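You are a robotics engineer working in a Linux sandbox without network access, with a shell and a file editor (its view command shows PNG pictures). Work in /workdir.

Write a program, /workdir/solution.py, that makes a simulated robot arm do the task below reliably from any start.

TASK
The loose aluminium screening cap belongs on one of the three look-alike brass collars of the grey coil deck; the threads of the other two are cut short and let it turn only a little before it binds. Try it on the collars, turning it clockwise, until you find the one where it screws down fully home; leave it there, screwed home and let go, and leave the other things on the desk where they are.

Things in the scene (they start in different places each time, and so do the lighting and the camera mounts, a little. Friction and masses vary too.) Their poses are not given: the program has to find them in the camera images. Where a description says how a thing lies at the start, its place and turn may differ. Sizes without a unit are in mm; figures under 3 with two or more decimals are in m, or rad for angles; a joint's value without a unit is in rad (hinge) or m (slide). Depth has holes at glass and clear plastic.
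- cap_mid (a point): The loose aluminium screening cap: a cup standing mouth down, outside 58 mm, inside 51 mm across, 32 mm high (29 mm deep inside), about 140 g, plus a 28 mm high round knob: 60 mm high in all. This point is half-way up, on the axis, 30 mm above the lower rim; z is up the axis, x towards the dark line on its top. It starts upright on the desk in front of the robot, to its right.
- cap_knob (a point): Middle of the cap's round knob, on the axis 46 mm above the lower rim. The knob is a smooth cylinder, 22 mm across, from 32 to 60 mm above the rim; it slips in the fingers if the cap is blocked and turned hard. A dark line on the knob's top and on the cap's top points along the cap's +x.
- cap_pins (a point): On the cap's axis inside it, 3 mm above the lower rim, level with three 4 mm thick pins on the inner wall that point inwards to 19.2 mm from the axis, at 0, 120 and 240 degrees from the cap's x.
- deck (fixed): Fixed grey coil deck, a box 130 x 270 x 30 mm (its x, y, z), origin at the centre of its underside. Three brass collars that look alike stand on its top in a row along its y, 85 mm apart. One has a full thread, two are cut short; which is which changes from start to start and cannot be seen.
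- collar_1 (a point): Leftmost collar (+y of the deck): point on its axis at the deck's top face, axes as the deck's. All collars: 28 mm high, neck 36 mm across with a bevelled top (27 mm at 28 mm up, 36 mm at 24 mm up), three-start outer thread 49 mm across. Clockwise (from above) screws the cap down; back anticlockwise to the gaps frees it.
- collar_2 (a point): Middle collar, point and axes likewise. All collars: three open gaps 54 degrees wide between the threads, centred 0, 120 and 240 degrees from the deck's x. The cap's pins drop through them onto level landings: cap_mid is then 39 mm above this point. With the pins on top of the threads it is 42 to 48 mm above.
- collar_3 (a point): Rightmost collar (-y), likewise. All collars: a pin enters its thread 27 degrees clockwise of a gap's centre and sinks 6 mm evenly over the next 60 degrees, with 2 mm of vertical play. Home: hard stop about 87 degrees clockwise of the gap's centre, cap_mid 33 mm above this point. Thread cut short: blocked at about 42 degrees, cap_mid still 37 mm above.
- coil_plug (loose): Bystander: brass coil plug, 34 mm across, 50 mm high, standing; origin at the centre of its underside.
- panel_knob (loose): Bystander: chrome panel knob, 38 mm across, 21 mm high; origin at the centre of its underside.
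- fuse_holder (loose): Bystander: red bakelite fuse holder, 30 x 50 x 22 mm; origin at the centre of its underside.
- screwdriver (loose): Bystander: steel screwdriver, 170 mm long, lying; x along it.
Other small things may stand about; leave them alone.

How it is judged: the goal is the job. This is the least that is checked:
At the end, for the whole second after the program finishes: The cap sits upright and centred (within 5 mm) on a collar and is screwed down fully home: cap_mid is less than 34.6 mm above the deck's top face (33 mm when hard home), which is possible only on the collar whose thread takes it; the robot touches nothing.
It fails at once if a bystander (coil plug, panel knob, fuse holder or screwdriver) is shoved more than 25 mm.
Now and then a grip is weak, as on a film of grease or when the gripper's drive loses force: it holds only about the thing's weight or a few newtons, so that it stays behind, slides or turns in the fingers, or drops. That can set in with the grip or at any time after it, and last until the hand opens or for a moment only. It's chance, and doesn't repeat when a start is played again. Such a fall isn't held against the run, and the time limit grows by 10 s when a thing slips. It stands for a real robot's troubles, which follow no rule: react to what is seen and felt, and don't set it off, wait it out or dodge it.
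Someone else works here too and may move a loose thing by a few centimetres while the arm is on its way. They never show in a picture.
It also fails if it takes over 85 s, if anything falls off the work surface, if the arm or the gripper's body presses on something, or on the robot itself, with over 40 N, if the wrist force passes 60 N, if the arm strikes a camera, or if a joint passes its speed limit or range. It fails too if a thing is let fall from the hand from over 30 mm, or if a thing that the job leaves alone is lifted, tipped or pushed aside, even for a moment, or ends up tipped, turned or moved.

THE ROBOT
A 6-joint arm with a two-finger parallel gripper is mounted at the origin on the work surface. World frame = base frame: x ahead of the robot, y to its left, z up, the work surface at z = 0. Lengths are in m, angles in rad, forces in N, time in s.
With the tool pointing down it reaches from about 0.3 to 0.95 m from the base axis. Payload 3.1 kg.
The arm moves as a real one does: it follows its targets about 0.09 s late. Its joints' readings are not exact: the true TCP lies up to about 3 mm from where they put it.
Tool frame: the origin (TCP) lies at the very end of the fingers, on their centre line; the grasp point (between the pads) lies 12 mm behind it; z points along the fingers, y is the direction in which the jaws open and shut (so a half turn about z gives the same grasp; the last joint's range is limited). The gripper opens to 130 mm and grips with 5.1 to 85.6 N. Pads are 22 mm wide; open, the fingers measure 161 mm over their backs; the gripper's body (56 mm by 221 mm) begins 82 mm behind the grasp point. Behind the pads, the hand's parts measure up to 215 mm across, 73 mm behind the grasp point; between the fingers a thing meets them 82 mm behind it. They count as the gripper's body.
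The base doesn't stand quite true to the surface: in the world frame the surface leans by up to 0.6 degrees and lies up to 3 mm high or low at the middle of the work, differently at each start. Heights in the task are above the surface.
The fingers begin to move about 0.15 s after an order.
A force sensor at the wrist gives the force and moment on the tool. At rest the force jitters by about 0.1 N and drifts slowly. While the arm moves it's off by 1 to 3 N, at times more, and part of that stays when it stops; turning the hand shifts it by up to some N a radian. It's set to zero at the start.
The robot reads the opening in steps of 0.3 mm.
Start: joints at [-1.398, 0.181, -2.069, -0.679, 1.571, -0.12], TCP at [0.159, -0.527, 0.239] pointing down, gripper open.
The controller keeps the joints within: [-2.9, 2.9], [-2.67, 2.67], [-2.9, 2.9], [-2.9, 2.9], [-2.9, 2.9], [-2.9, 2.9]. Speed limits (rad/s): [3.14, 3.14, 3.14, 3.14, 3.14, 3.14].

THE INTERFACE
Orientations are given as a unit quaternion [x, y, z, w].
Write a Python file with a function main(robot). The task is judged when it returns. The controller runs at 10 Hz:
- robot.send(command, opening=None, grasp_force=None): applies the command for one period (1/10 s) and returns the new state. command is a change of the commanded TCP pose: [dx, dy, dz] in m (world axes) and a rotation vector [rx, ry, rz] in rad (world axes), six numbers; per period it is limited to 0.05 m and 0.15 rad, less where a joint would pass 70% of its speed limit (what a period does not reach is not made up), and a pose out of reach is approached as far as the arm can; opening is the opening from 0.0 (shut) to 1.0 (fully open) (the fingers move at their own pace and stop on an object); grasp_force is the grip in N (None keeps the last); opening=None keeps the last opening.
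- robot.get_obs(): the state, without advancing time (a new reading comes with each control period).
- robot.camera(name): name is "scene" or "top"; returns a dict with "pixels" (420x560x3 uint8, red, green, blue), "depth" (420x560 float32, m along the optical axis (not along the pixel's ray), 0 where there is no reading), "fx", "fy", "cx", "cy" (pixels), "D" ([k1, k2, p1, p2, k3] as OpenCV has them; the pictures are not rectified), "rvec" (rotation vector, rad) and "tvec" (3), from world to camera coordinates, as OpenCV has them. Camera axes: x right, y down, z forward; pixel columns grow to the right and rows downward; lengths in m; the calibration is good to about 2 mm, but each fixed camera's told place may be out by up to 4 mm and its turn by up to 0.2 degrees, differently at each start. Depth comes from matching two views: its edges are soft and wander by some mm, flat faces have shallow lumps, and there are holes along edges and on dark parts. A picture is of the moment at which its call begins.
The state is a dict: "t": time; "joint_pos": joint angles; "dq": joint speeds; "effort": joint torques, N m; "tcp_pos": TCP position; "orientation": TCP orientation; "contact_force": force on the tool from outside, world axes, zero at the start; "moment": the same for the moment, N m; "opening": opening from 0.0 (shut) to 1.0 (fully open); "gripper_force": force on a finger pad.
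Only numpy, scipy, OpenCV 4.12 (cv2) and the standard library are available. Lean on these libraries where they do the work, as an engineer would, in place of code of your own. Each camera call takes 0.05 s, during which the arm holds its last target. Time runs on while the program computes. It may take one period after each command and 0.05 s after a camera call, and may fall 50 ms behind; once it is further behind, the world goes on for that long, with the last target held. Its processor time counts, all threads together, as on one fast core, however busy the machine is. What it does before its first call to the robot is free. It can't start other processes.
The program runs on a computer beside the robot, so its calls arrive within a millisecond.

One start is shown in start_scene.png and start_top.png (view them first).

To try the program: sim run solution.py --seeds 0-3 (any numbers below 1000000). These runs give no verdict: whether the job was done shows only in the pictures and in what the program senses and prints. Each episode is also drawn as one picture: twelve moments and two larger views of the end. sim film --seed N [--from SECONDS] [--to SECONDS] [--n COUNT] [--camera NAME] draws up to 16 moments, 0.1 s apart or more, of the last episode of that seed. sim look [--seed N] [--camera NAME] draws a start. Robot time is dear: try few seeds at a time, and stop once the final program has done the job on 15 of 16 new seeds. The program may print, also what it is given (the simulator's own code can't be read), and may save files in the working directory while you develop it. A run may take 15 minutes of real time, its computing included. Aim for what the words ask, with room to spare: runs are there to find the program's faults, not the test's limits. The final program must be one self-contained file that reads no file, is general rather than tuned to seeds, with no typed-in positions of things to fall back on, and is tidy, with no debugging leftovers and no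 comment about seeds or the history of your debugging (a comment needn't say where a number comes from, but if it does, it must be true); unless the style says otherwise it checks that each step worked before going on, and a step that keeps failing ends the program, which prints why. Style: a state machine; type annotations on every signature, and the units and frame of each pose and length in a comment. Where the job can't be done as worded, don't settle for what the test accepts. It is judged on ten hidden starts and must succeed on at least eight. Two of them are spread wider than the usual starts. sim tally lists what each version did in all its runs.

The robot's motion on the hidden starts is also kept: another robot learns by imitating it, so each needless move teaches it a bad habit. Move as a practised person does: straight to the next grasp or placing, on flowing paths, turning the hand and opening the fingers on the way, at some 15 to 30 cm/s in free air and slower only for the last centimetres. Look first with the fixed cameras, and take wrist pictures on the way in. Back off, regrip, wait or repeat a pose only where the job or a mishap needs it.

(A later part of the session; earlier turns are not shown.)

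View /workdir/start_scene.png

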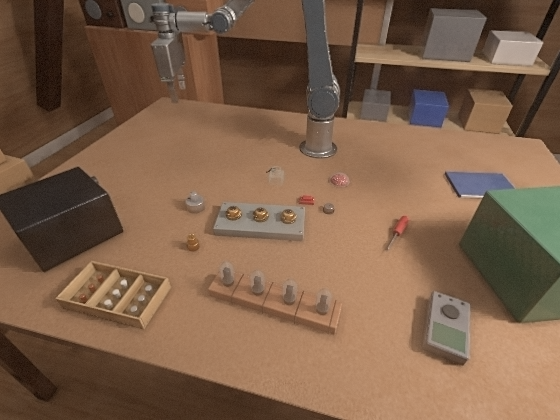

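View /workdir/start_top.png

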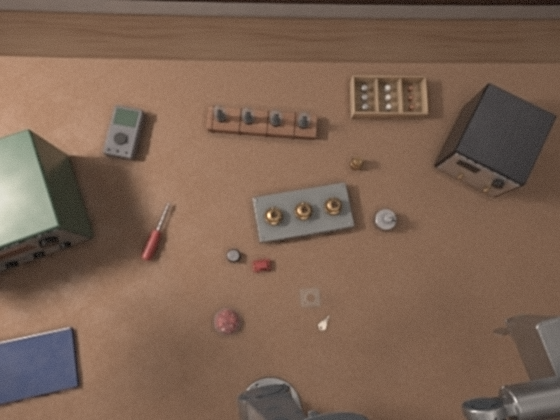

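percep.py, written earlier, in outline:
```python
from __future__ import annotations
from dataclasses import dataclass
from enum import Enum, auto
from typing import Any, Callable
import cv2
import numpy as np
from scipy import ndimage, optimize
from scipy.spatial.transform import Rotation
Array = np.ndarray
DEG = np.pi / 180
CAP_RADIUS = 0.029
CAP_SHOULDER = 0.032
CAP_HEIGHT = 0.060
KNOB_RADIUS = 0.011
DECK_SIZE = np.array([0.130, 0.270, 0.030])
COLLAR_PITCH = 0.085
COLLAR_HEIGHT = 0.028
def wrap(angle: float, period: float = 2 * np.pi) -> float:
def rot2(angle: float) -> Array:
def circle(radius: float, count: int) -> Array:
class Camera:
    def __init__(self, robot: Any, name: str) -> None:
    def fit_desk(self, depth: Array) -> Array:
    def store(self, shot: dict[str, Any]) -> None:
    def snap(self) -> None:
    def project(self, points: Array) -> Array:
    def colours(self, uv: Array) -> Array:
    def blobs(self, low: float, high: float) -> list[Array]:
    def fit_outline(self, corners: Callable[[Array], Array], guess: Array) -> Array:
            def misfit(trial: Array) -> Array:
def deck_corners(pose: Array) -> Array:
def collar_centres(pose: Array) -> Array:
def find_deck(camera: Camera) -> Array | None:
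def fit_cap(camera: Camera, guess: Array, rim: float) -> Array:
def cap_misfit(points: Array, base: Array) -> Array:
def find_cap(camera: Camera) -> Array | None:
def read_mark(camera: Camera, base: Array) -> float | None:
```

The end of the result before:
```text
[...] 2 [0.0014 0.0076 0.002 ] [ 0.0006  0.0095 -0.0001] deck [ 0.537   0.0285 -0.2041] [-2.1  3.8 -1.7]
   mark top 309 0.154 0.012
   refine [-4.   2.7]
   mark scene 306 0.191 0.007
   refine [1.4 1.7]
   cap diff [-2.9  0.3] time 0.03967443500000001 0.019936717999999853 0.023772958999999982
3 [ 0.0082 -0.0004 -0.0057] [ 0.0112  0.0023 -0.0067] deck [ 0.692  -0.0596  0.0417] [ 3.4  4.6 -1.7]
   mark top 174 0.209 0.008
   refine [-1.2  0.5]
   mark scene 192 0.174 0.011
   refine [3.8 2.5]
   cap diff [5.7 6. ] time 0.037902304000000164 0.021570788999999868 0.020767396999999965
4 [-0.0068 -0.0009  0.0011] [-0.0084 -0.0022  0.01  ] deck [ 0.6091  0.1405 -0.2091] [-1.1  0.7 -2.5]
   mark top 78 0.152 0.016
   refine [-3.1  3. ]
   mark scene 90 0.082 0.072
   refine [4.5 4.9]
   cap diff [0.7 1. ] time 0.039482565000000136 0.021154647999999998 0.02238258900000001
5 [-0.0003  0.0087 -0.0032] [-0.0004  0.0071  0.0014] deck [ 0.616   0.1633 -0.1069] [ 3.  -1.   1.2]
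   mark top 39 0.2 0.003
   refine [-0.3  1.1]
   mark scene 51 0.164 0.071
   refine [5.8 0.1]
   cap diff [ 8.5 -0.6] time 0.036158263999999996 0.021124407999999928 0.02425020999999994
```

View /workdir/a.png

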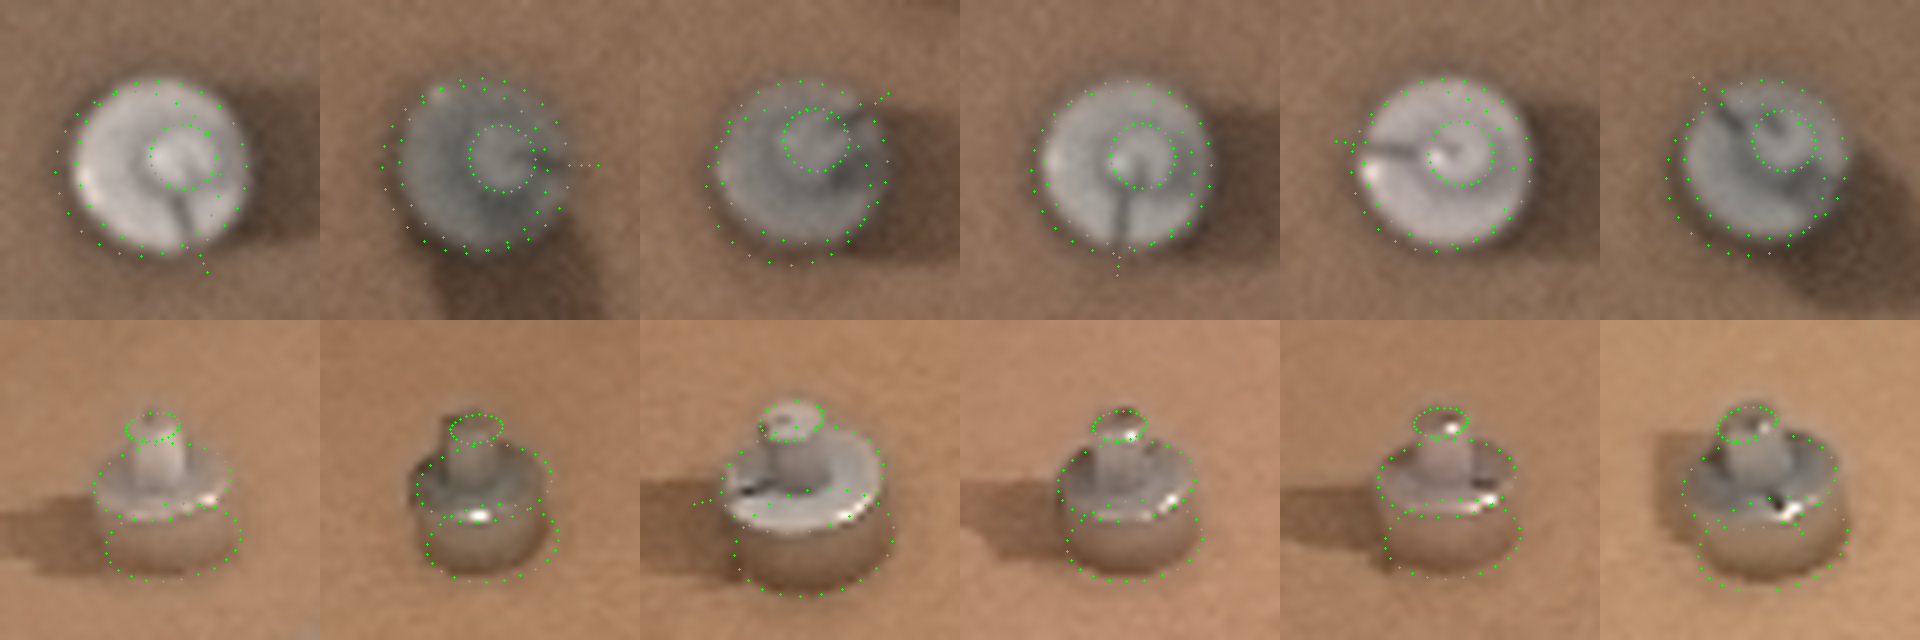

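```bash
cd /workdir; cat percep.py > exp.py; cat >> exp.py <<'E'

import pickle
def main(robot):
    T,S=Camera(robot,'top'),Camera(robot,'scene')
    d=find_deck(T); b=find_cap(T); f=fit_cap(T,b[:2],0); f=(f*2+b[:2])/3; m=read_mark(T,np.r_[f,0])
    pl=(T.plane+S.plane)/2; zt=lambda xy:xy@pl[:2]+pl[2]
    o=robot.get_obs(); st={'p':o['tcp_pos'].copy(),'R':Rotation.from_quat(o['orientation']),'o':o,'yaw':-73.2*DEG}
    pics={'top':[],'scene':[],'obs':[]}
    def pic():
        pics['obs'].append(robot.get_obs())
        for k in('top','scene'):pics[k].append(robot.camera(k))
    def step(p,yaw,tag='',**k):
        R=Rotation.from_euler('xz',[np.pi,yaw])
        o=robot.send(np.r_[p-st['p'],(R*st['R'].inv()).as_rotvec()],**k); st.update(p=np.array(p),R=R,o=o,yaw=yaw)
        e=(Rotation.from_quat(o['orientation'])*R.inv()).as_rotvec()/DEG
        if tag:print(tag,'%.1f'%o['t'],(o['tcp_pos']*1e3).round(1),'e',((o['tcp_pos']-p)*1e3).round(1),'y%.0f'%(yaw/DEG),e.round(1),'F',o['contact_force'].round(1),'M',o['moment'].round(2),'%.1f %.0f'%(o['opening']*130,o['gripper_force']))
        return o
    def go(p,yaw,n,tag='',**k):
        p0,y0=st['p'],st['yaw']
        for i in range(1,n+1):
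            s=(1-np.cos(np.pi*i/n))/2; step(p0+s*(p-p0),y0+s*(yaw-y0),tag if i%2==0 else '',**k)
    def hold(n,tag,**k):
        for i in range(n): step(st['p'],st['yaw'],tag,**k)
    np.set_printoptions(suppress=True)
    pic()
    turn=wrap(d[2]-m,120*DEG); g=0
    print('cap',f,zt(f),'collars',collar_centres(d),[zt(c) for c in collar_centres(d)])
    go(np.r_[f,zt(f)+.10],g,18,'go',opening=.45); pic()
    go(np.r_[f,zt(f)+.037],g,6,'down'); hold(1,'h');pic(); hold(8,'close',opening=0,grasp_force=40); pic()
    go(np.r_[f,zt(f)+.11],g,6,'up')
    c=collar_centres(d)[0]
    go(np.r_[c,zt(c)+.11],g+turn,14,'over'); hold(3,'h'); pic()
    F0=st['o']['contact_force'].copy(); M0=st['o']['moment'].copy()
    def comply(dyaw,tag,fz=6):
        F=st['o']['contact_force']-F0
        step(st['p']+np.r_[np.clip(F[:2]*3e-5,-5e-4,5e-4),np.clip((F[2]-fz)*(3e-5 if F[2]>2 else 1.5e-4),-1e-3,1e-3)],st['yaw']+dyaw,tag)
    go(np.r_[c,zt(c)+.098],g+turn,4,'dn')
    for i in range(40): comply(0,'seat')
    pic()
    for i in range(40):
        comply(-3*DEG,'turn')
        if abs(st['o']['moment'][2]-M0[2])>.35: break
    hold(3,'h');pic()
    for i in range(14): comply(3*DEG,'back')
    for ax in (0,1):
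        for s in [1]*4+[-1]*8+[1]*4:
            if np.linalg.norm(st['o']['contact_force'])>35: break
            step(st['p']+np.eye(3)[ax]*s*5e-4,st['yaw'],'wig')
    hold(5,'open',opening=.45); go(st['p']+[0,0,.08],st['yaw'],6);pic()
    pickle.dump(pics,open('/workdir/data/exp.pk','wb'))
E
sim run exp.py --seeds 0
```

```text
seed 0: ran (20.4 s)
  peaks (forces smoothed over 0.04 s; joint_speed as a share of its limit): {'wrist_N': 17.23, 'joint_speed': 0.2}
  printed:
       cand top [ 0.4123 -0.3367  0.    ] 0.97
       mark top 198 0.18 -0.006
    cap [ 0.41051011 -0.33520436] 0.0036526659466050407 collars [[ 0.54490348 -0.19015415]
     [ 0.56529061 -0.10763528]
     [ 0.58567774 -0.0251164 ]] [np.float64(0.004496553692662556), np.float64(0.005046509271536137), np.float64(0.005596464850409717)]
    go 0.4 [ 160.7 -525.8  238.2] e [-5.8 -5.7  4.2] y-71 [-0.3  0.1 -1.4] F [-0.7 -0.6  1. ] M [-0.05 -0.   -0.01] 123.4 0
    go 0.6 [ 178.1 -512.2  229.2] e [-10.3  -8.7   6.9] y-65 [-0.3 -0.  -2.9] F [-1.5 -0.3  0. ] M [-0.01  0.03 -0.01] 68.7 0
    go 0.8 [ 207.7 -490.2  214.4] e [-14.1 -12.   10. ] y-55 [-0.4 -0.1 -4.1] F [-2.4  0.1 -0.3] M [-0.01  0.1  -0.  ] 58.7 0
    go 1.0 [ 246.4 -461.2  193.8] e [-16.5 -14.1  11.3] y-43 [-0.3 -0.1 -4.9] F [-2.9 -0.1 -0.7] M [-0.    0.12  0.02] 58.5 0
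    go 1.2 [ 289.6 -428.7  170.8] e [-17.  -14.7  11.6] y-30 [-0.3 -0.2 -5. ] F [-3.3  0.2 -0.5] M [-0.02  0.14  0.01] 58.5 0
    go 1.4 [ 333.2 -395.5  148. ] e [-14.4 -12.7  10.8] y-18 [-0.2 -0.2 -4.4] F [-5.3 -0.1 -0.7] M [-0.04  0.19  0.03] 58.5 0
    go 1.6 [ 371.  -366.6  128.3] e [-10.1  -9.1   8.9] y-9 [-0.  -0.4 -3.3] F [-6.  -1.2 -0.2] M [-0.06  0.21  0.05] 58.5 0
    go 1.8 [ 397.  -345.6  113.6] e [-5.9 -4.6  5.9] y-2 [ 0.1 -0.4 -1.9] F [-6.7 -2.4 -0.4] M [-0.09  0.21  0.05] 58.5 0
    go 2.0 [ 408.6 -335.4  105. ] e [-1.9 -0.2  1.3] y0 [ 0.1 -0.2 -0.4] F [-6.6 -3.1 -0.3] M [-0.09  0.22  0.06] 58.5 0
    down 2.3 [ 412.3 -337.5   98.5] e [ 1.8 -2.3 10.6] y0 [-0.2 -0.4  0. ] F [-6.7 -3.3  1.7] M [-0.15  0.22  0.06] 58.5 0
    down 2.5 [ 411.9 -337.2   70.2] e [ 1.4 -2.  13.8] y0 [-0.1 -0.3  0. ] F [-7.2 -3.4 -0.3] M [-0.11  0.25  0.06] 58.5 0
    down 2.7 [ 411.2 -336.6   45.2] e [ 0.7 -1.4  4.6] y0 [-0.  -0.2  0. ] F [-7.1 -2.8 -1.5] M [-0.11  0.26  0.06] 58.5 0
    h 2.8 [ 410.9 -336.6   41.7] e [ 0.4 -1.4  1.1] y0 [-0.  -0.2 -0. ] F [-6.9 -3.3 -0.9] M [-0.11  0.26  0.06] 58.5 0
    close 3.0 [ 410.9 -336.2   41.5] e [ 0.4 -1.   0.9] y0 [-0.1 -0.2  0. ] F [-6.8 -3.6 -0.1] M [-0.1   0.23  0.06] 58.5 0
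    close 3.1 [ 410.7 -336.1   41.4] e [ 0.2 -0.9  0.8] y0 [-0.1 -0.2  0. ] F [-6.7 -3.  -0.1] M [-0.11  0.24  0.05] 52.0 0
    close 3.2 [ 410.6 -336.    41.4] e [ 0.1 -0.8  0.7] y0 [-0.1 -0.2  0. ] F [-6.9 -3.4 -0.1] M [-0.11  0.23  0.05] 26.0 0
    close 3.3 [ 410.2 -336.4   41.4] e [-0.3 -1.2  0.7] y0 [-0.  -0.2 -0.1] F [-6.4 -2.7 -0.4] M [0.04 0.17 0.05] 21.2 40
    close 3.4 [ 410.2 -336.5   41.4] e [-0.3 -1.3  0.7] y0 [-0.  -0.2 -0.1] F [-6.9 -3.4 -0.3] M [-0.11  0.26  0.06] 21.2 40
    close 3.5 [ 410.2 -336.5   41.4] e [-0.3 -1.3  0.7] y0 [-0.1 -0.2 -0.1] F [-6.9 -3.3 -0.3] M [-0.09  0.26  0.05] 21.2 40
    close 3.6 [ 410.2 -336.5   41.4] e [-0.4 -1.3  0.7] y0 [-0.1 -0.2 -0.1] F [-7.1 -3.3 -0.3] M [-0.1   0.24  0.05] 21.2 40
    close 3.7 [ 410.2 -336.5   41.4] e [-0.4 -1.3  0.7] y0 [-0.1 -0.2 -0.1] F [-7.  -3.3 -0.3] M [-0.1   0.24  0.05] 21.2 40
    up 4.0 [ 407.9 -334.5   47. ] e [ -2.6   0.7 -11.9] y0 [ 0.3  0.1 -0.1] F [-8.2 -2.3 -3.5] M [-0.05  0.31  0.05] 21.2 40
    up 4.2 [ 408.1 -335.    79.2] e [ -2.4   0.2 -16.3] y0 [ 0.2  0.1 -0.1] F [-6.4 -3.8 -1.3] M [-0.12  0.23  0.04] 21.2 40
    up 4.4 [ 409.4 -334.7  108. ] e [-1.1  0.5 -5.7] y0 [ 0.1 -0.1 -0. ] F [-6.5 -2.5 -0.4] M [-0.02  0.1   0.06] 21.2 40
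    over 4.6 [ 410.6 -334.   112.8] e [-6.6 -5.9 -0.9] y1 [-0.1  0.1 -1. ] F [-7.9 -4.6 -2. ] M [-0.24  0.34  0.05] 21.2 40
    over 4.8 [ 426.7 -318.1  114.4] e [ -9.2 -10.2   0.6] y5 [-0.1 -0.1 -1.8] F [-7.6 -4.2 -2.3] M [-0.15  0.27  0.06] 21.2 40
    over 5.0 [ 451.6 -291.7  115.5] e [-11.1 -12.9   1.6] y11 [-0.1 -0.2 -2.3] F [-6.9 -4.9 -1.8] M [-0.16  0.28  0.07] 21.2 40
    over 5.2 [ 481.  -260.   115.8] e [-11.7 -13.5   1.6] y17 [-0.1 -0.2 -2.4] F [-7.4 -5.8 -2.6] M [-0.16  0.26  0.07] 21.2 40
    over 5.4 [ 510.9 -226.3  116. ] e [-8.7 -8.9  1.6] y23 [ 0.2 -0.4 -1.9] F [-6.4 -2.1 -2.8] M [ 0.26 -0.    0.08] 21.2 40
    over 5.6 [ 532.7 -202.7  115.8] e [-5.5 -5.4  1.4] y27 [ 0.2 -0.3 -1.2] F [-7.7 -5.8 -1.5] M [-0.18  0.24  0.09] 21.2 40
    over 5.8 [ 543.5 -191.6  115.3] e [-1.4 -1.5  0.8] y28 [ 0.1 -0.2 -0.3] F [-7.2 -5.8 -1.8] M [-0.17  0.24  0.08] 21.2 40
    h 5.9 [ 544.7 -190.6  115.1] e [-0.2 -0.4  0.6] y28 [ 0.1 -0.2 -0. ] F [-7.4 -6.2 -1.7] M [-0.21  0.24  0.08] 21.2 40
    h 6.0 [ 544.8 -190.7  115. ] e [-0.2 -0.6  0.5] y28 [ 0.1 -0.2 -0. ] F [-7.3 -6.2 -1.7] M [-0.21  0.26  0.08] 21.2 40
    h 6.1 [ 544.8 -190.7  115. ] e [-0.1 -0.6  0.5] y28 [ 0.1 -0.1 -0. ] F [-7.6 -6.1 -1.7] M [-0.22  0.26  0.08] 21.2 40
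    dn 6.4 [ 545.4 -191.1  112.5] e [ 0.5 -1.   4. ] y28 [ 0.1 -0.1 -0. ] F [-7.8 -6.4 -1.6] M [-0.22  0.25  0.08] 21.2 40
    dn 6.6 [ 545.2 -191.   104.7] e [ 0.3 -0.9  2.2] y28 [ 0.1 -0.1 -0. ] F [-7.9 -6.4 -2.3] M [-0.21  0.3   0.08] 21.2 40
    seat 6.7 [ 545.1 -191.   102.9] e [ 0.2 -0.8  1.4] y28 [ 0.1 -0.1 -0. ] F [-7.4 -6.1 -1.8] M [-0.2   0.27  0.09] 21.2 40
    seat 6.8 [ 545. -191.  102.] e [ 0.1 -0.8  1.4] y28 [ 0.  -0.2 -0. ] F [-7.8 -6.2 -1.7] M [-0.21  0.27  0.08] 21.2 40
    seat 6.9 [ 545.  -190.9  101. ] e [ 0.1 -0.7  1.3] y28 [ 0.1 -0.2 -0. ] F [-8.  -6.3 -1.4] M [-0.22  0.27  0.1 ] 21.2 40
    seat 7.0 [ 544.9 -190.9  100.1] e [-0.  -0.7  1.3] y28 [ 0.1 -0.2 -0. ] F [-7.8 -5.9 -1.7] M [-0.21  0.28  0.09] 21.2 40
    seat 7.1 [ 544.8 -190.9   99.2] e [-0.1 -0.7  1.3] y28 [ 0.1 -0.1 -0. ] F [-7.7 -6.  -1.7] M [-0.21  0.28  0.09] 21.2 40
    seat 7.2 [ 544.8 -190.8   98.3] e [-0.1 -0.7  1.3] y28 [ 0.1 -0.1 -0. ] F [-7.7 -6.  -1.8] M [-0.2   0.27  0.09] 21.2 40
    seat 7.3 [ 544.8 -190.8   97.4] e [-0.1 -0.7  1.2] y28 [ 0.1 -0.1 -0. ] F [-7.6 -6.2 -1.9] M [-0.22  0.26  0.08] 21.2 40
    seat 7.4 [ 544.7 -190.8   96.5] e [-0.1 -0.6  1.2] y28 [ 0.1 -0.1 -0. ] F [-7.6 -6.3 -1.6] M [-0.22  0.26  0.09] 21.2 40
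    seat 7.5 [ 544.7 -190.8   95.5] e [-0.1 -0.6  1.2] y28 [ 0.1 -0.1 -0. ] F [-7.5 -6.5 -1.7] M [-0.22  0.26  0.08] 21.2 40
    seat 7.6 [ 544.7 -190.8   94.6] e [-0.1 -0.6  1.2] y28 [ 0.1 -0.1 -0. ] F [-7.5 -6.3 -1.8] M [-0.2   0.27  0.09] 21.2 40
    seat 7.7 [ 544.8 -190.8   93.7] e [-0.1 -0.6  1.2] y28 [ 0.1 -0.1 -0. ] F [-7.5 -6.2 -1.8] M [-0.21  0.26  0.09] 21.2 40
    seat 7.8 [ 544.8 -190.8   92.8] e [-0.1 -0.6  1.2] y28 [ 0.1 -0.1 -0. ] F [-7.3 -6.  -1.8] M [-0.2   0.25  0.09] 21.2 40
    seat 7.9 [ 544.8 -190.8   91.9] e [-0.1 -0.6  1.2] y28 [ 0.1 -0.1 -0. ] F [-7.5 -6.  -1.8] M [-0.22  0.27  0.1 ] 21.2 40
    seat 8.0 [ 544.8 -190.8   91. ] e [-0.1 -0.6  1.2] y28 [ 0.1 -0.1 -0. ] F [-7.6 -6.  -1.7] M [-0.15  0.24  0.09] 21.2 40
    seat 8.1 [ 544.8 -190.8   90.1] e [-0.1 -0.6  1.2] y28 [ 0.1 -0.1 -0. ] F [-7.2 -5.4 -1.5] M [-0.07  0.25  0.09] 21.2 40
    seat 8.2 [ 544.8 -190.8   89.2] e [-0.1 -0.6  1.2] y28 [ 0.1 -0.1 -0. ] F [-7.5 -5.6 -1.6] M [-0.04  0.23  0.09] 21.2 40
    seat 8.3 [ 544.9 -190.8   88.4] e [-0.  -0.6  1.3] y28 [ 0.1 -0.2 -0. ] F [-6.9 -5.4 -1.5] M [0.01 0.14 0.09] 21.2 40
    seat 8.4 [ 545.  -190.8   87.6] e [ 0.1 -0.7  1.3] y28 [ 0.1 -0.2 -0. ] F [-6.9 -5.6 -1.2] M [0.04 0.05 0.09] 21.2 40
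    seat 8.5 [ 545.  -190.8   86.7] e [ 0.1 -0.7  1.3] y28 [ 0.1 -0.2 -0. ] F [-6.4 -5.1 -1.3] M [ 0.07 -0.01  0.1 ] 21.2 40
    seat 8.6 [ 544.7 -190.8   85.7] e [-0.2 -0.7  1.1] y28 [ 0.  -0.1 -0. ] F [-7.3 -6.1 -1.8] M [-0.13  0.2   0.09] 21.2 40
    seat 8.7 [ 544.8 -190.9   84.9] e [-0.2 -0.8  1.2] y28 [ 0.  -0.1 -0. ] F [-7.2 -5.9 -1.6] M [-0.11  0.18  0.09] 21.2 40
    seat 8.8 [ 544.8 -190.9   84. ] e [-0.2 -0.8  1.2] y28 [ 0.  -0.1 -0. ] F [-7.1 -6.  -1.7] M [-0.12  0.17  0.09] 21.2 40
    seat 8.9 [ 544.8 -190.9   83.1] e [-0.2 -0.8  1.2] y28 [ 0.  -0.1 -0. ] F [-7.4 -6.  -1.8] M [-0.13  0.17  0.08] 21.2 40
    seat 9.0 [ 544.8 -190.9   82.2] e [-0.2 -0.8  1.2] y28 [ 0.  -0.1 -0. ] F [-7.4 -6.1 -1.5] M [-0.1   0.18  0.09] 21.2 40
    seat 9.1 [ 544.9 -190.9   81.4] e [-0.1 -0.8  1.3] y28 [ 0.  -0.2 -0. ] F [-7.6 -5.2 -0. ] M [0.03 0.21 0.09] 21.2 40
    seat 9.2 [ 545.4 -191.    81.1] e [ 0.3 -0.9  1.6] y28 [ 0.  -0.2 -0. ] F [-7.6 -4.2  2.9] M [0.32 0.3  0.08] 21.2 40
    seat 9.3 [ 545.5 -191.1   80.9] e [ 0.5 -1.   1.5] y28 [ 0.  -0.3 -0. ] F [-8.1 -3.7  5.2] M [0.44 0.4  0.09] 21.2 40
    seat 9.4 [ 545.5 -191.1   80.9] e [ 0.5 -1.1  1.4] y28 [ 0.  -0.3 -0. ] F [-7.9 -3.8  5.5] M [0.41 0.39 0.09] 21.2 40
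    seat 9.5 [ 545.5 -191.1   80.9] e [ 0.5 -1.2  1.4] y28 [-0.  -0.3 -0. ] F [-8.1 -3.8  5.4] M [0.4  0.37 0.09] 21.2 40
    seat 9.6 [ 545.5 -191.    80.9] e [ 0.6 -1.2  1.4] y28 [-0.  -0.3 -0. ] F [-7.9 -3.9  5.7] M [0.4  0.36 0.09] 21.2 40
    seat 9.7 [ 545.5 -191.    80.9] e [ 0.5 -1.3  1.3] y28 [-0.  -0.3 -0. ] F [-7.9 -4.   5.8] M [0.38 0.33 0.1 ] 21.2 40
    seat 9.8 [ 545.5 -191.    80.9] e [ 0.6 -1.4  1.3] y28 [-0.  -0.3 -0. ] F [-7.8 -3.8  5.6] M [0.38 0.32 0.1 ] 21.2 40
    seat 9.9 [ 545.5 -191.    80.9] e [ 0.6 -1.4  1.2] y28 [-0.  -0.3 -0. ] F [-7.8 -3.8  5.7] M [0.36 0.31 0.07] 21.2 40
    seat 10.0 [ 545.5 -191.1   80.9] e [ 0.6 -1.5  1.2] y28 [-0.  -0.3 -0.1] F [-7.6 -4.1  5.9] M [0.36 0.29 0.1 ] 21.2 40
    seat 10.1 [ 545.5 -191.    80.9] e [ 0.5 -1.6  1.1] y28 [-0.  -0.3 -0.1] F [-7.7 -4.1  6. ] M [0.37 0.3  0.1 ] 21.2 40
    seat 10.2 [ 545.5 -191.    80.9] e [ 0.6 -1.6  1.1] y28 [-0.  -0.3 -0.1] F [-7.6 -4.1  6. ] M [0.37 0.28 0.08] 21.2 40
    seat 10.3 [ 545.5 -191.    80.9] e [ 0.5 -1.7  1. ] y28 [-0.  -0.3 -0.1] F [-7.6 -4.1  6.1] M [0.37 0.29 0.09] 21.2 40
    seat 10.4 [ 545.5 -191.    80.9] e [ 0.5 -1.7  1. ] y28 [-0.  -0.3 -0.1] F [-7.6 -4.   6. ] M [0.36 0.28 0.11] 21.2 40
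    seat 10.5 [ 545.5 -191.    80.9] e [ 0.5 -1.8  0.9] y28 [-0.  -0.3 -0.1] F [-7.5 -4.   6.2] M [0.35 0.26 0.1 ] 21.2 40
    seat 10.6 [ 545.5 -191.    80.9] e [ 0.6 -1.8  0.9] y28 [-0.  -0.3 -0.1] F [-7.3 -4.   6.3] M [0.36 0.26 0.09] 21.2 40
    turn 10.8 [ 545.4 -191.    80.8] e [ 0.4 -1.9  0.7] y25 [-0.  -0.3  1.9] F [-7.8 -4.6  5.1] M [0.29 0.24 0.15] 21.2 40
    turn 10.9 [ 545.3 -191.    80.8] e [ 0.4 -1.9  0.6] y22 [ 0.  -0.3  2.2] F [-7.1 -4.1  4.7] M [0.29 0.24 0.13] 21.2 40
    turn 11.0 [ 545.2 -190.9   80.7] e [ 0.2 -1.9  0.5] y19 [ 0.  -0.2  2.2] F [-7.3 -3.6  4.2] M [0.32 0.29 0.13] 21.2 40
    turn 11.1 [ 545.1 -190.8   80.6] e [ 0.2 -1.8  0.5] y16 [ 0.  -0.2  2.2] F [-7.9 -3.9  4.5] M [0.3  0.34 0.13] 21.2 40
    turn 11.2 [ 545.1 -190.7   80.6] e [ 0.1 -1.8  0.4] y13 [ 0.  -0.2  2.2] F [-8.3 -2.7  4.5] M [0.31 0.37 0.13] 21.2 40
    turn 11.3 [ 545.  -190.6   80.5] e [ 0.1 -1.8  0.4] y10 [ 0.  -0.2  2.2] F [-8.2 -3.1  5. ] M [0.3  0.37 0.12] 21.2 40
    turn 11.4 [ 545.  -190.5   80.5] e [ 0.1 -1.8  0.3] y7 [ 0.  -0.2  2.2] F [-7.8 -2.7  5. ] M [0.31 0.35 0.1 ] 21.2 40
    turn 11.5 [ 545.  -190.4   80.5] e [ 0.1 -1.8  0.3] y4 [ 0.  -0.2  2.2] F [-7.7 -2.3  4.3] M [0.26 0.33 0.11] 21.2 40
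    turn 11.6 [ 545.  -190.3   80.5] e [ 0.1 -1.8  0.3] y1 [ 0.  -0.2  2.2] F [-7.4 -2.1  4.8] M [0.24 0.26 0.1 ] 21.2 40
    turn 11.7 [ 545.  -190.1   80.5] e [ 0.1 -1.8  0.3] y-2 [ 0.  -0.2  2.2] F [-6.8 -2.3  4.4] M [0.24 0.18 0.09] 21.2 40
    turn 11.8 [ 545.1 -190.1   80.5] e [ 0.1 -1.8  0.3] y-5 [-0.  -0.2  2.2] F [-6.2 -1.7  4.2] M [0.21 0.14 0.07] 21.2 40
    turn 11.9 [ 545.  -189.9   80.4] e [ 0.  -1.8  0.2] y-8 [-0.  -0.2  2.2] F [-5.7 -1.9  3. ] M [0.23 0.12 0.07] 21.2 40
    turn 12.0 [ 544.8 -189.7   80.2] e [-0.2 -1.7  0.1] y-11 [ 0.  -0.2  2.2] F [-5.7 -1.7  1.1] M [0.2  0.11 0.04] 21.2 40
    turn 12.1 [ 544.6 -189.4   80. ] e [-0.5 -1.6 -0.1] y-14 [ 0.  -0.1  2.2] F [-5.4 -1.2 -1.1] M [0.21 0.02 0.07] 21.2 40
    turn 12.2 [ 544.5 -189.2   79.8] e [-0.7 -1.5  0.5] y-17 [ 0.  -0.1  2.2] F [-4.9 -1.2 -0.9] M [ 0.17 -0.01  0.05] 21.2 40
    turn 12.3 [ 544.8 -189.1   79.4] e [-0.4 -1.6  1. ] y-20 [-0.  -0.2  2.2] F [-4.7 -0.1  0. ] M [ 0.28 -0.09  0.11] 21.2 40
    turn 12.4 [ 545.2 -189.1   79.2] e [-0.1 -1.7  1.3] y-23 [-0.  -0.2  2.2] F [-6.   0.4  2.9] M [0.37 0.19 0.08] 21.2 40
    turn 12.5 [ 545.5 -189.    79. ] e [ 0.1 -1.8  1.2] y-26 [-0.1 -0.3  2.2] F [-4.8  0.4  3.3] M [0.28 0.1  0.09] 21.2 40
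    turn 12.6 [ 545.5 -188.9   78.9] e [ 0.1 -1.9  1.2] y-29 [-0.1 -0.2  2.2] F [-3.9  0.3  2.7] M [0.21 0.   0.11] 21.2 40
    turn 12.7 [ 545.6 -188.8   78.9] e [ 0.  -2.   1.1] y-32 [-0.1 -0.2  2.2] F [-4.2 -0.3  2.5] M [0.19 0.02 0.09] 21.2 40
    turn 12.8 [ 545.6 -188.6   78.8] e [-0.  -2.   1.1] y-35 [-0.1 -0.2  2.2] F [-4.   0.2  2.5] M [ 0.19 -0.02  0.11] 21.2 40
    turn 12.9 [ 545.7 -188.3   78.7] e [-0.1 -1.8  1.1] y-38 [-0.1 -0.2  2.4] F [-3.8  0.3  2.6] M [0.17 0.01 0.72] 21.2 40
    h 13.0 [ 545.7 -188.1   78.5] e [-0.1 -1.7  0.9] y-38 [-0.1 -0.2  0.4] F [-3.8 -0.2  2.2] M [0.13 0.12 0.89] 21.2 40
    h 13.1 [ 545.7 -188.1   78.5] e [-0.1 -1.6  0.9] y-38 [-0.1 -0.2  0. ] F [-4.3 -0.   3. ] M [0.06 0.17 0.63] 21.2 40
    h 13.2 [ 545.7 -188.1   78.5] e [-0.1 -1.6  0.9] y-38 [-0.2 -0.2 -0. ] F [-4.1 -0.4  3.4] M [-0.01  0.16  0.68] 21.2 40
    back 13.4 [ 545.7 -188.    78.5] e [-0.2 -1.8  1. ] y-35 [-0.2 -0.1 -2.1] F [-4.  -0.7  4.1] M [-0.06  0.09  0.31] 21.2 40
    back 13.5 [ 545.8 -188.1   78.6] e [-0.2 -2.   1.1] y-32 [-0.3 -0.1 -2.9] F [-4.2 -0.7  6.1] M [-0.08  0.06 -0.04] 21.2 40
    back 13.6 [ 545.9 -188.2   78.8] e [-0.1 -2.2  1.2] y-29 [-0.3 -0.2 -2.9] F [-4.4 -1.   8. ] M [-0.09  0.07 -0.1 ] 21.2 40
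    back 13.7 [ 546.1 -188.4   79.1] e [-0.1 -2.6  1.3] y-26 [-0.4 -0.2 -3. ] F [-4.7 -1.1 11. ] M [-0.06  0.14 -0.13] 21.2 40
    back 13.8 [ 546.3 -188.6   79.3] e [ 0.  -2.9  1.4] y-23 [-0.5 -0.2 -3. ] F [-5.8 -1.4 14.9] M [-0.03  0.25 -0.17] 21.2 40
    back 13.9 [ 546.4 -188.7   79.5] e [ 0.1 -3.1  1.3] y-20 [-0.5 -0.3 -3. ] F [-6.6 -1.3 17.9] M [-0.02  0.37 -0.16] 21.2 40
    back 14.0 [ 546.4 -188.7   79.8] e [ 0.1 -3.3  1.1] y-17 [-0.5 -0.3 -3. ] F [-6.9 -0.9 16.2] M [ 0.06  0.41 -0.1 ] 21.2 40
    back 14.1 [ 546.4 -188.7   79.9] e [ 0.1 -3.5  0.8] y-14 [-0.4 -0.3 -3. ] F [-6.7 -1.7 13.4] M [ 0.    0.29 -0.08] 21.2 40
    back 14.2 [ 546.3 -188.6   79.9] e [-0.1 -3.6  0.6] y-11 [-0.3 -0.3 -3.1] F [-5.9 -2.3 11.4] M [-0.1   0.13 -0.04] 21.2 40
    back 14.3 [ 546.2 -188.6   79.9] e [-0.3 -3.6  0.4] y-8 [-0.2 -0.3 -3.1] F [-5.6 -2.6 10.4] M [-0.18  0.04 -0.02] 21.2 40
    back 14.4 [ 546.1 -188.4   79.9] e [-0.4 -3.5  0.2] y-5 [-0.2 -0.3 -3.1] F [-5.5 -3.7  9.6] M [-0.19  0.02 -0.02] 21.2 40
    back 14.5 [ 545.9 -188.4   79.9] e [-0.7 -3.6  0. ] y-2 [-0.2 -0.3 -3.1] F [-5.8 -3.2  9.6] M [-0.2  0.  -0. ] 21.2 40
    back 14.6 [ 545.8 -188.4   79.9] e [-0.9 -3.6 -0.1] y1 [-0.2 -0.2 -3.1] F [-6.  -3.7  9. ] M [-0.24 -0.   -0.01] 21.2 40
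    back 14.7 [ 545.6 -188.4   79.9] e [-1.1 -3.7 -0.2] y4 [-0.2 -0.2 -3.1] F [-6.1 -4.2  8.5] M [-0.24  0.01 -0.02] 21.2 40
    wig 14.8 [ 545.6 -188.4   80. ] e [-1.6 -3.7 -0.2] y4 [-0.3 -0.2 -1.2] F [-6.9 -4.3  8.7] M [-0.18  0.14  0.02] 21.2 40
    wig 14.9 [ 545.7 -188.4   80. ] e [-1.9 -3.8 -0.2] y4 [-0.3 -0.1 -0.8] F [-7.8 -4.1  8.3] M [-0.1   0.29  0.04] 21.2 40
    wig 15.0 [ 545.9 -188.4   80. ] e [-2.3 -3.7 -0.2] y4 [-0.3 -0.1 -0.8] F [-8.4 -3.6  7.9] M [-0.02  0.46  0.04] 21.2 40
    wig 15.1 [ 546.1 -188.4   80. ] e [-2.6 -3.7 -0.1] y4 [-0.3 -0.  -0.7] F [-9.  -3.5  7.7] M [-0.06  0.66  0.06] 21.2 40
    wig 15.2 [ 546.2 -188.4   80.1] e [-2.  -3.7 -0.1] y4 [-0.3 -0.  -0.7] F [-9.4 -4.   7.4] M [-0.12  0.69  0.05] 21.2 40
    wig 15.3 [ 546.2 -188.3   80.1] e [-1.5 -3.7 -0.1] y4 [-0.3 -0.  -0.7] F [-9.1 -3.9  7.3] M [-0.13  0.68  0.05] 21.2 40
    wig 15.4 [ 546.2 -188.4   80.1] e [-1.  -3.7 -0.1] y4 [-0.3 -0.  -0.7] F [-9.3 -3.9  7.3] M [-0.12  0.67  0.05] 21.2 40
    wig 15.5 [ 546.1 -188.4   80.1] e [-0.5 -3.7 -0.1] y4 [-0.3 -0.  -0.7] F [-8.7 -4.3  7.5] M [-0.16  0.59  0.05] 21.2 40
    wig 15.6 [ 546.  -188.3   80. ] e [-0.2 -3.7 -0.1] y4 [-0.3 -0.  -0.7] F [-7.6 -5.5  7.6] M [-0.39  0.31  0.05] 21.2 40
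    wig 15.7 [ 545.7 -188.2   80. ] e [ 0.1 -3.6 -0.1] y4 [-0.3 -0.  -0.7] F [-6.6 -5.6  6.5] M [-0.51  0.07  0.04] 21.2 40
    wig 15.8 [ 545.4 -188.1   80. ] e [ 0.2 -3.5 -0.1] y4 [-0.3 -0.1 -0.7] F [-5.5 -5.7  5.3] M [-0.56 -0.18  0.04] 21.2 40
    wig 15.9 [ 545.  -188.1   80.1] e [ 0.4 -3.5 -0.1] y4 [-0.3 -0.1 -0.6] F [-4.1 -6.3  4.2] M [-0.66 -0.46  0.04] 21.2 40
    wig 16.0 [ 544.7 -188.    80.2] e [-0.4 -3.4 -0. ] y4 [-0.3 -0.1 -0.5] F [-3.7 -8.2  2.4] M [-1.18 -0.58  0.04] 21.2 40
    wig 16.1 [ 544.8 -188.    80.2] e [-0.9 -3.4  0. ] y4 [-0.3 -0.1 -0.5] F [-3.5 -8.2  2.4] M [-1.19 -0.56  0.04] 21.2 40
    wig 16.2 [ 544.7 -188.    80.2] e [-1.4 -3.4 -0. ] y4 [-0.3 -0.1 -0.5] F [-3.8 -8.3  2.2] M [-1.2  -0.56  0.04] 21.2 40
    wig 16.3 [ 544.7 -188.    80.2] e [-1.9 -3.4 -0. ] y4 [-0.3 -0.1 -0.5] F [-3.7 -8.3  2.1] M [-1.18 -0.56  0.03] 21.2 40
    wig 16.4 [ 544.8 -188.    80.2] e [-1.8 -3.9  0. ] y4 [-0.3 -0.1 -0.5] F [-4.3 -8.1  1.9] M [-1.15 -0.49  0.04] 21.2 40
    wig 16.5 [ 544.8 -188.    80.2] e [-1.8 -4.4  0. ] y4 [-0.3 -0.1 -0.5] F [-4.1 -8.2  1.7] M [-1.22 -0.48  0.05] 21.2 40
    wig 16.6 [ 544.9 -187.9   80.2] e [-1.8 -4.8  0. ] y4 [-0.3 -0.1 -0.5] F [-4.2 -9.4  2. ] M [-1.46 -0.46  0.05] 21.2 40
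    wig 16.7 [ 544.9 -187.8   80.2] e [-1.7 -5.2  0. ] y4 [-0.4 -0.1 -0.6] F [ -4.3 -10.3   1.8] M [-1.74 -0.44  0.03] 21.2 40
    wig 16.8 [ 544.9 -187.8   80.2] e [-1.7 -4.7  0.1] y4 [-0.4 -0.1 -0.6] F [ -4.3 -10.6   2.1] M [-1.79 -0.43  0.04] 21.2 40
    wig 16.9 [ 544.9 -187.8   80.2] e [-1.7 -4.2  0.1] y4 [-0.4 -0.1 -0.6] F [ -4.3 -10.4   1.9] M [-1.79 -0.43  0.03] 21.2 40
    wig 17.0 [ 544.9 -187.8   80.2] e [-1.7 -3.7  0.1] y4 [-0.4 -0.1 -0.6] F [ -4.4 -10.6   2. ] M [-1.78 -0.43  0.05] 21.2 40
    wig 17.1 [ 545.  -187.8   80.3] e [-1.7 -3.2  0.1] y4 [-0.4 -0.1 -0.5] F [-4.4 -9.9  1.7] M [-1.68 -0.37  0.04] 21.2 40
    wig 17.2 [ 545.  -187.9   80.2] e [-1.7 -2.8  0.1] y4 [-0.3 -0.1 -0.5] F [-4.8 -8.9  2.2] M [-1.36 -0.29  0.04] 21.2 40
    wig 17.3 [ 545.  -188.    80.2] e [-1.7 -2.3  0.1] y4 [-0.3 -0.1 -0.5] F [-5.4 -7.7  2.5] M [-1.1  -0.26  0.03] 21.2 40
    wig 17.4 [ 545.1 -188.    80.2] e [-1.5 -1.8  0. ] y4 [-0.2 -0.  -0.3] F [-5.8 -8.4  2. ] M [-1.25 -0.16  0.04] 21.2 40
    wig 17.5 [ 545.3 -188.    80.2] e [-1.3 -1.3  0. ] y4 [-0.2 -0.  -0.2] F [-6.4 -8.5  1.6] M [-1.28  0.02  0.05] 21.2 40
    wig 17.6 [ 545.5 -187.9   80.2] e [-1.2 -1.8  0.1] y4 [-0.1 -0.  -0.2] F [-6.8 -9.   0.9] M [-1.37  0.12  0.05] 21.2 40
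    wig 17.7 [ 545.5 -187.9   80.2] e [-1.2 -2.3  0. ] y4 [-0.1 -0.  -0.2] F [-6.7 -9.   0.9] M [-1.42  0.11  0.03] 21.2 40
    wig 17.8 [ 545.5 -187.9   80.2] e [-1.1 -2.8  0.1] y4 [-0.1 -0.  -0.2] F [-6.8 -8.7  0.9] M [-1.4   0.11  0.03] 21.2 40
    wig 17.9 [ 545.5 -187.9   80.2] e [-1.1 -3.3  0.1] y4 [-0.1 -0.  -0.2] F [-6.7 -9.4  0.8] M [-1.54  0.12  0.04] 21.2 40
    open 18.0 [ 545.5 -187.9   80.2] e [-1.1 -3.2  0.1] y4 [-0.1 -0.  -0.2] F [-6.5 -9.8  0.8] M [-1.63  0.09  0.06] 21.2 40
    open 18.1 [ 545.8 -186.2   79.9] e [-0.8 -1.5 -0.3] y4 [ 0.1 -0.1 -0.2] F [-7.6 -3.8 -1. ] M [-0.1   0.28  0.06] 27.6 0
    open 18.2 [ 546.8 -183.1   79.8] e [ 0.2  1.5 -0.3] y4 [ 0.3 -0.1  0.1] F [-7.7 -3.4 -1.3] M [-0.11  0.29  0.07] 51.5 0
    open 18.3 [ 547.  -182.9   79.9] e [ 0.3  1.7 -0.3] y4 [ 0.3 -0.1  0.1] F [-6.8 -4.  -0.1] M [-0.14  0.25  0.06] 57.7 0
    open 18.4 [ 546.9 -183.1   80. ] e [ 0.3  1.6 -0.2] y4 [ 0.2 -0.1  0.1] F [-6.8 -4.   0.2] M [-0.15  0.23  0.05] 58.5 0
seed 0 drawn, picture: /workdir/pics/film_7_0.png
1 run
```

```bash
cd /workdir; cat > t2.py <<'E'
import pickle
from percep import *
class R:
    def __init__(s,d): s.d=d; s.i={'top':-1,'scene':-1}
    def camera(s,n): s.i[n]+=1; return s.d[n][s.i[n]%len(s.d[n])]
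d=pickle.load(open('data/exp.pk','rb')); r=R(d)
T,S=Camera(r,'top'),Camera(r,'scene'); ims=[]
for o in d['obs'][1:]:
    col=[]
    for c in (T,S):
        c.snap(); uv=c.project(np.array([[*o['tcp_pos'][:2],.06]]))[0]; q=np.round(uv-30).astype(int)
        cr=lambda a:a[q[1]:q[1]+60,q[0]:q[0]+60]
        col.append(cv2.resize(cr(c.pixels)[...,::-1],None,fx=4,fy=4,interpolation=cv2.INTER_CUBIC).clip(0,255).astype(np.uint8))
        col.append(cv2.resize(cv2.applyColorMap(np.clip((cr(c.points)[...,2]+.01)/.15*255,0,255).astype(np.uint8),cv2.COLORMAP_TURBO),None,fx=4,fy=4,interpolation=0))
    ims.append(np.vstack(col))
cv2.imwrite('a.png',np.hstack(ims))
E
python t2.py
```

View /workdir/a.png

View /workdir/pics/film_7_0.png

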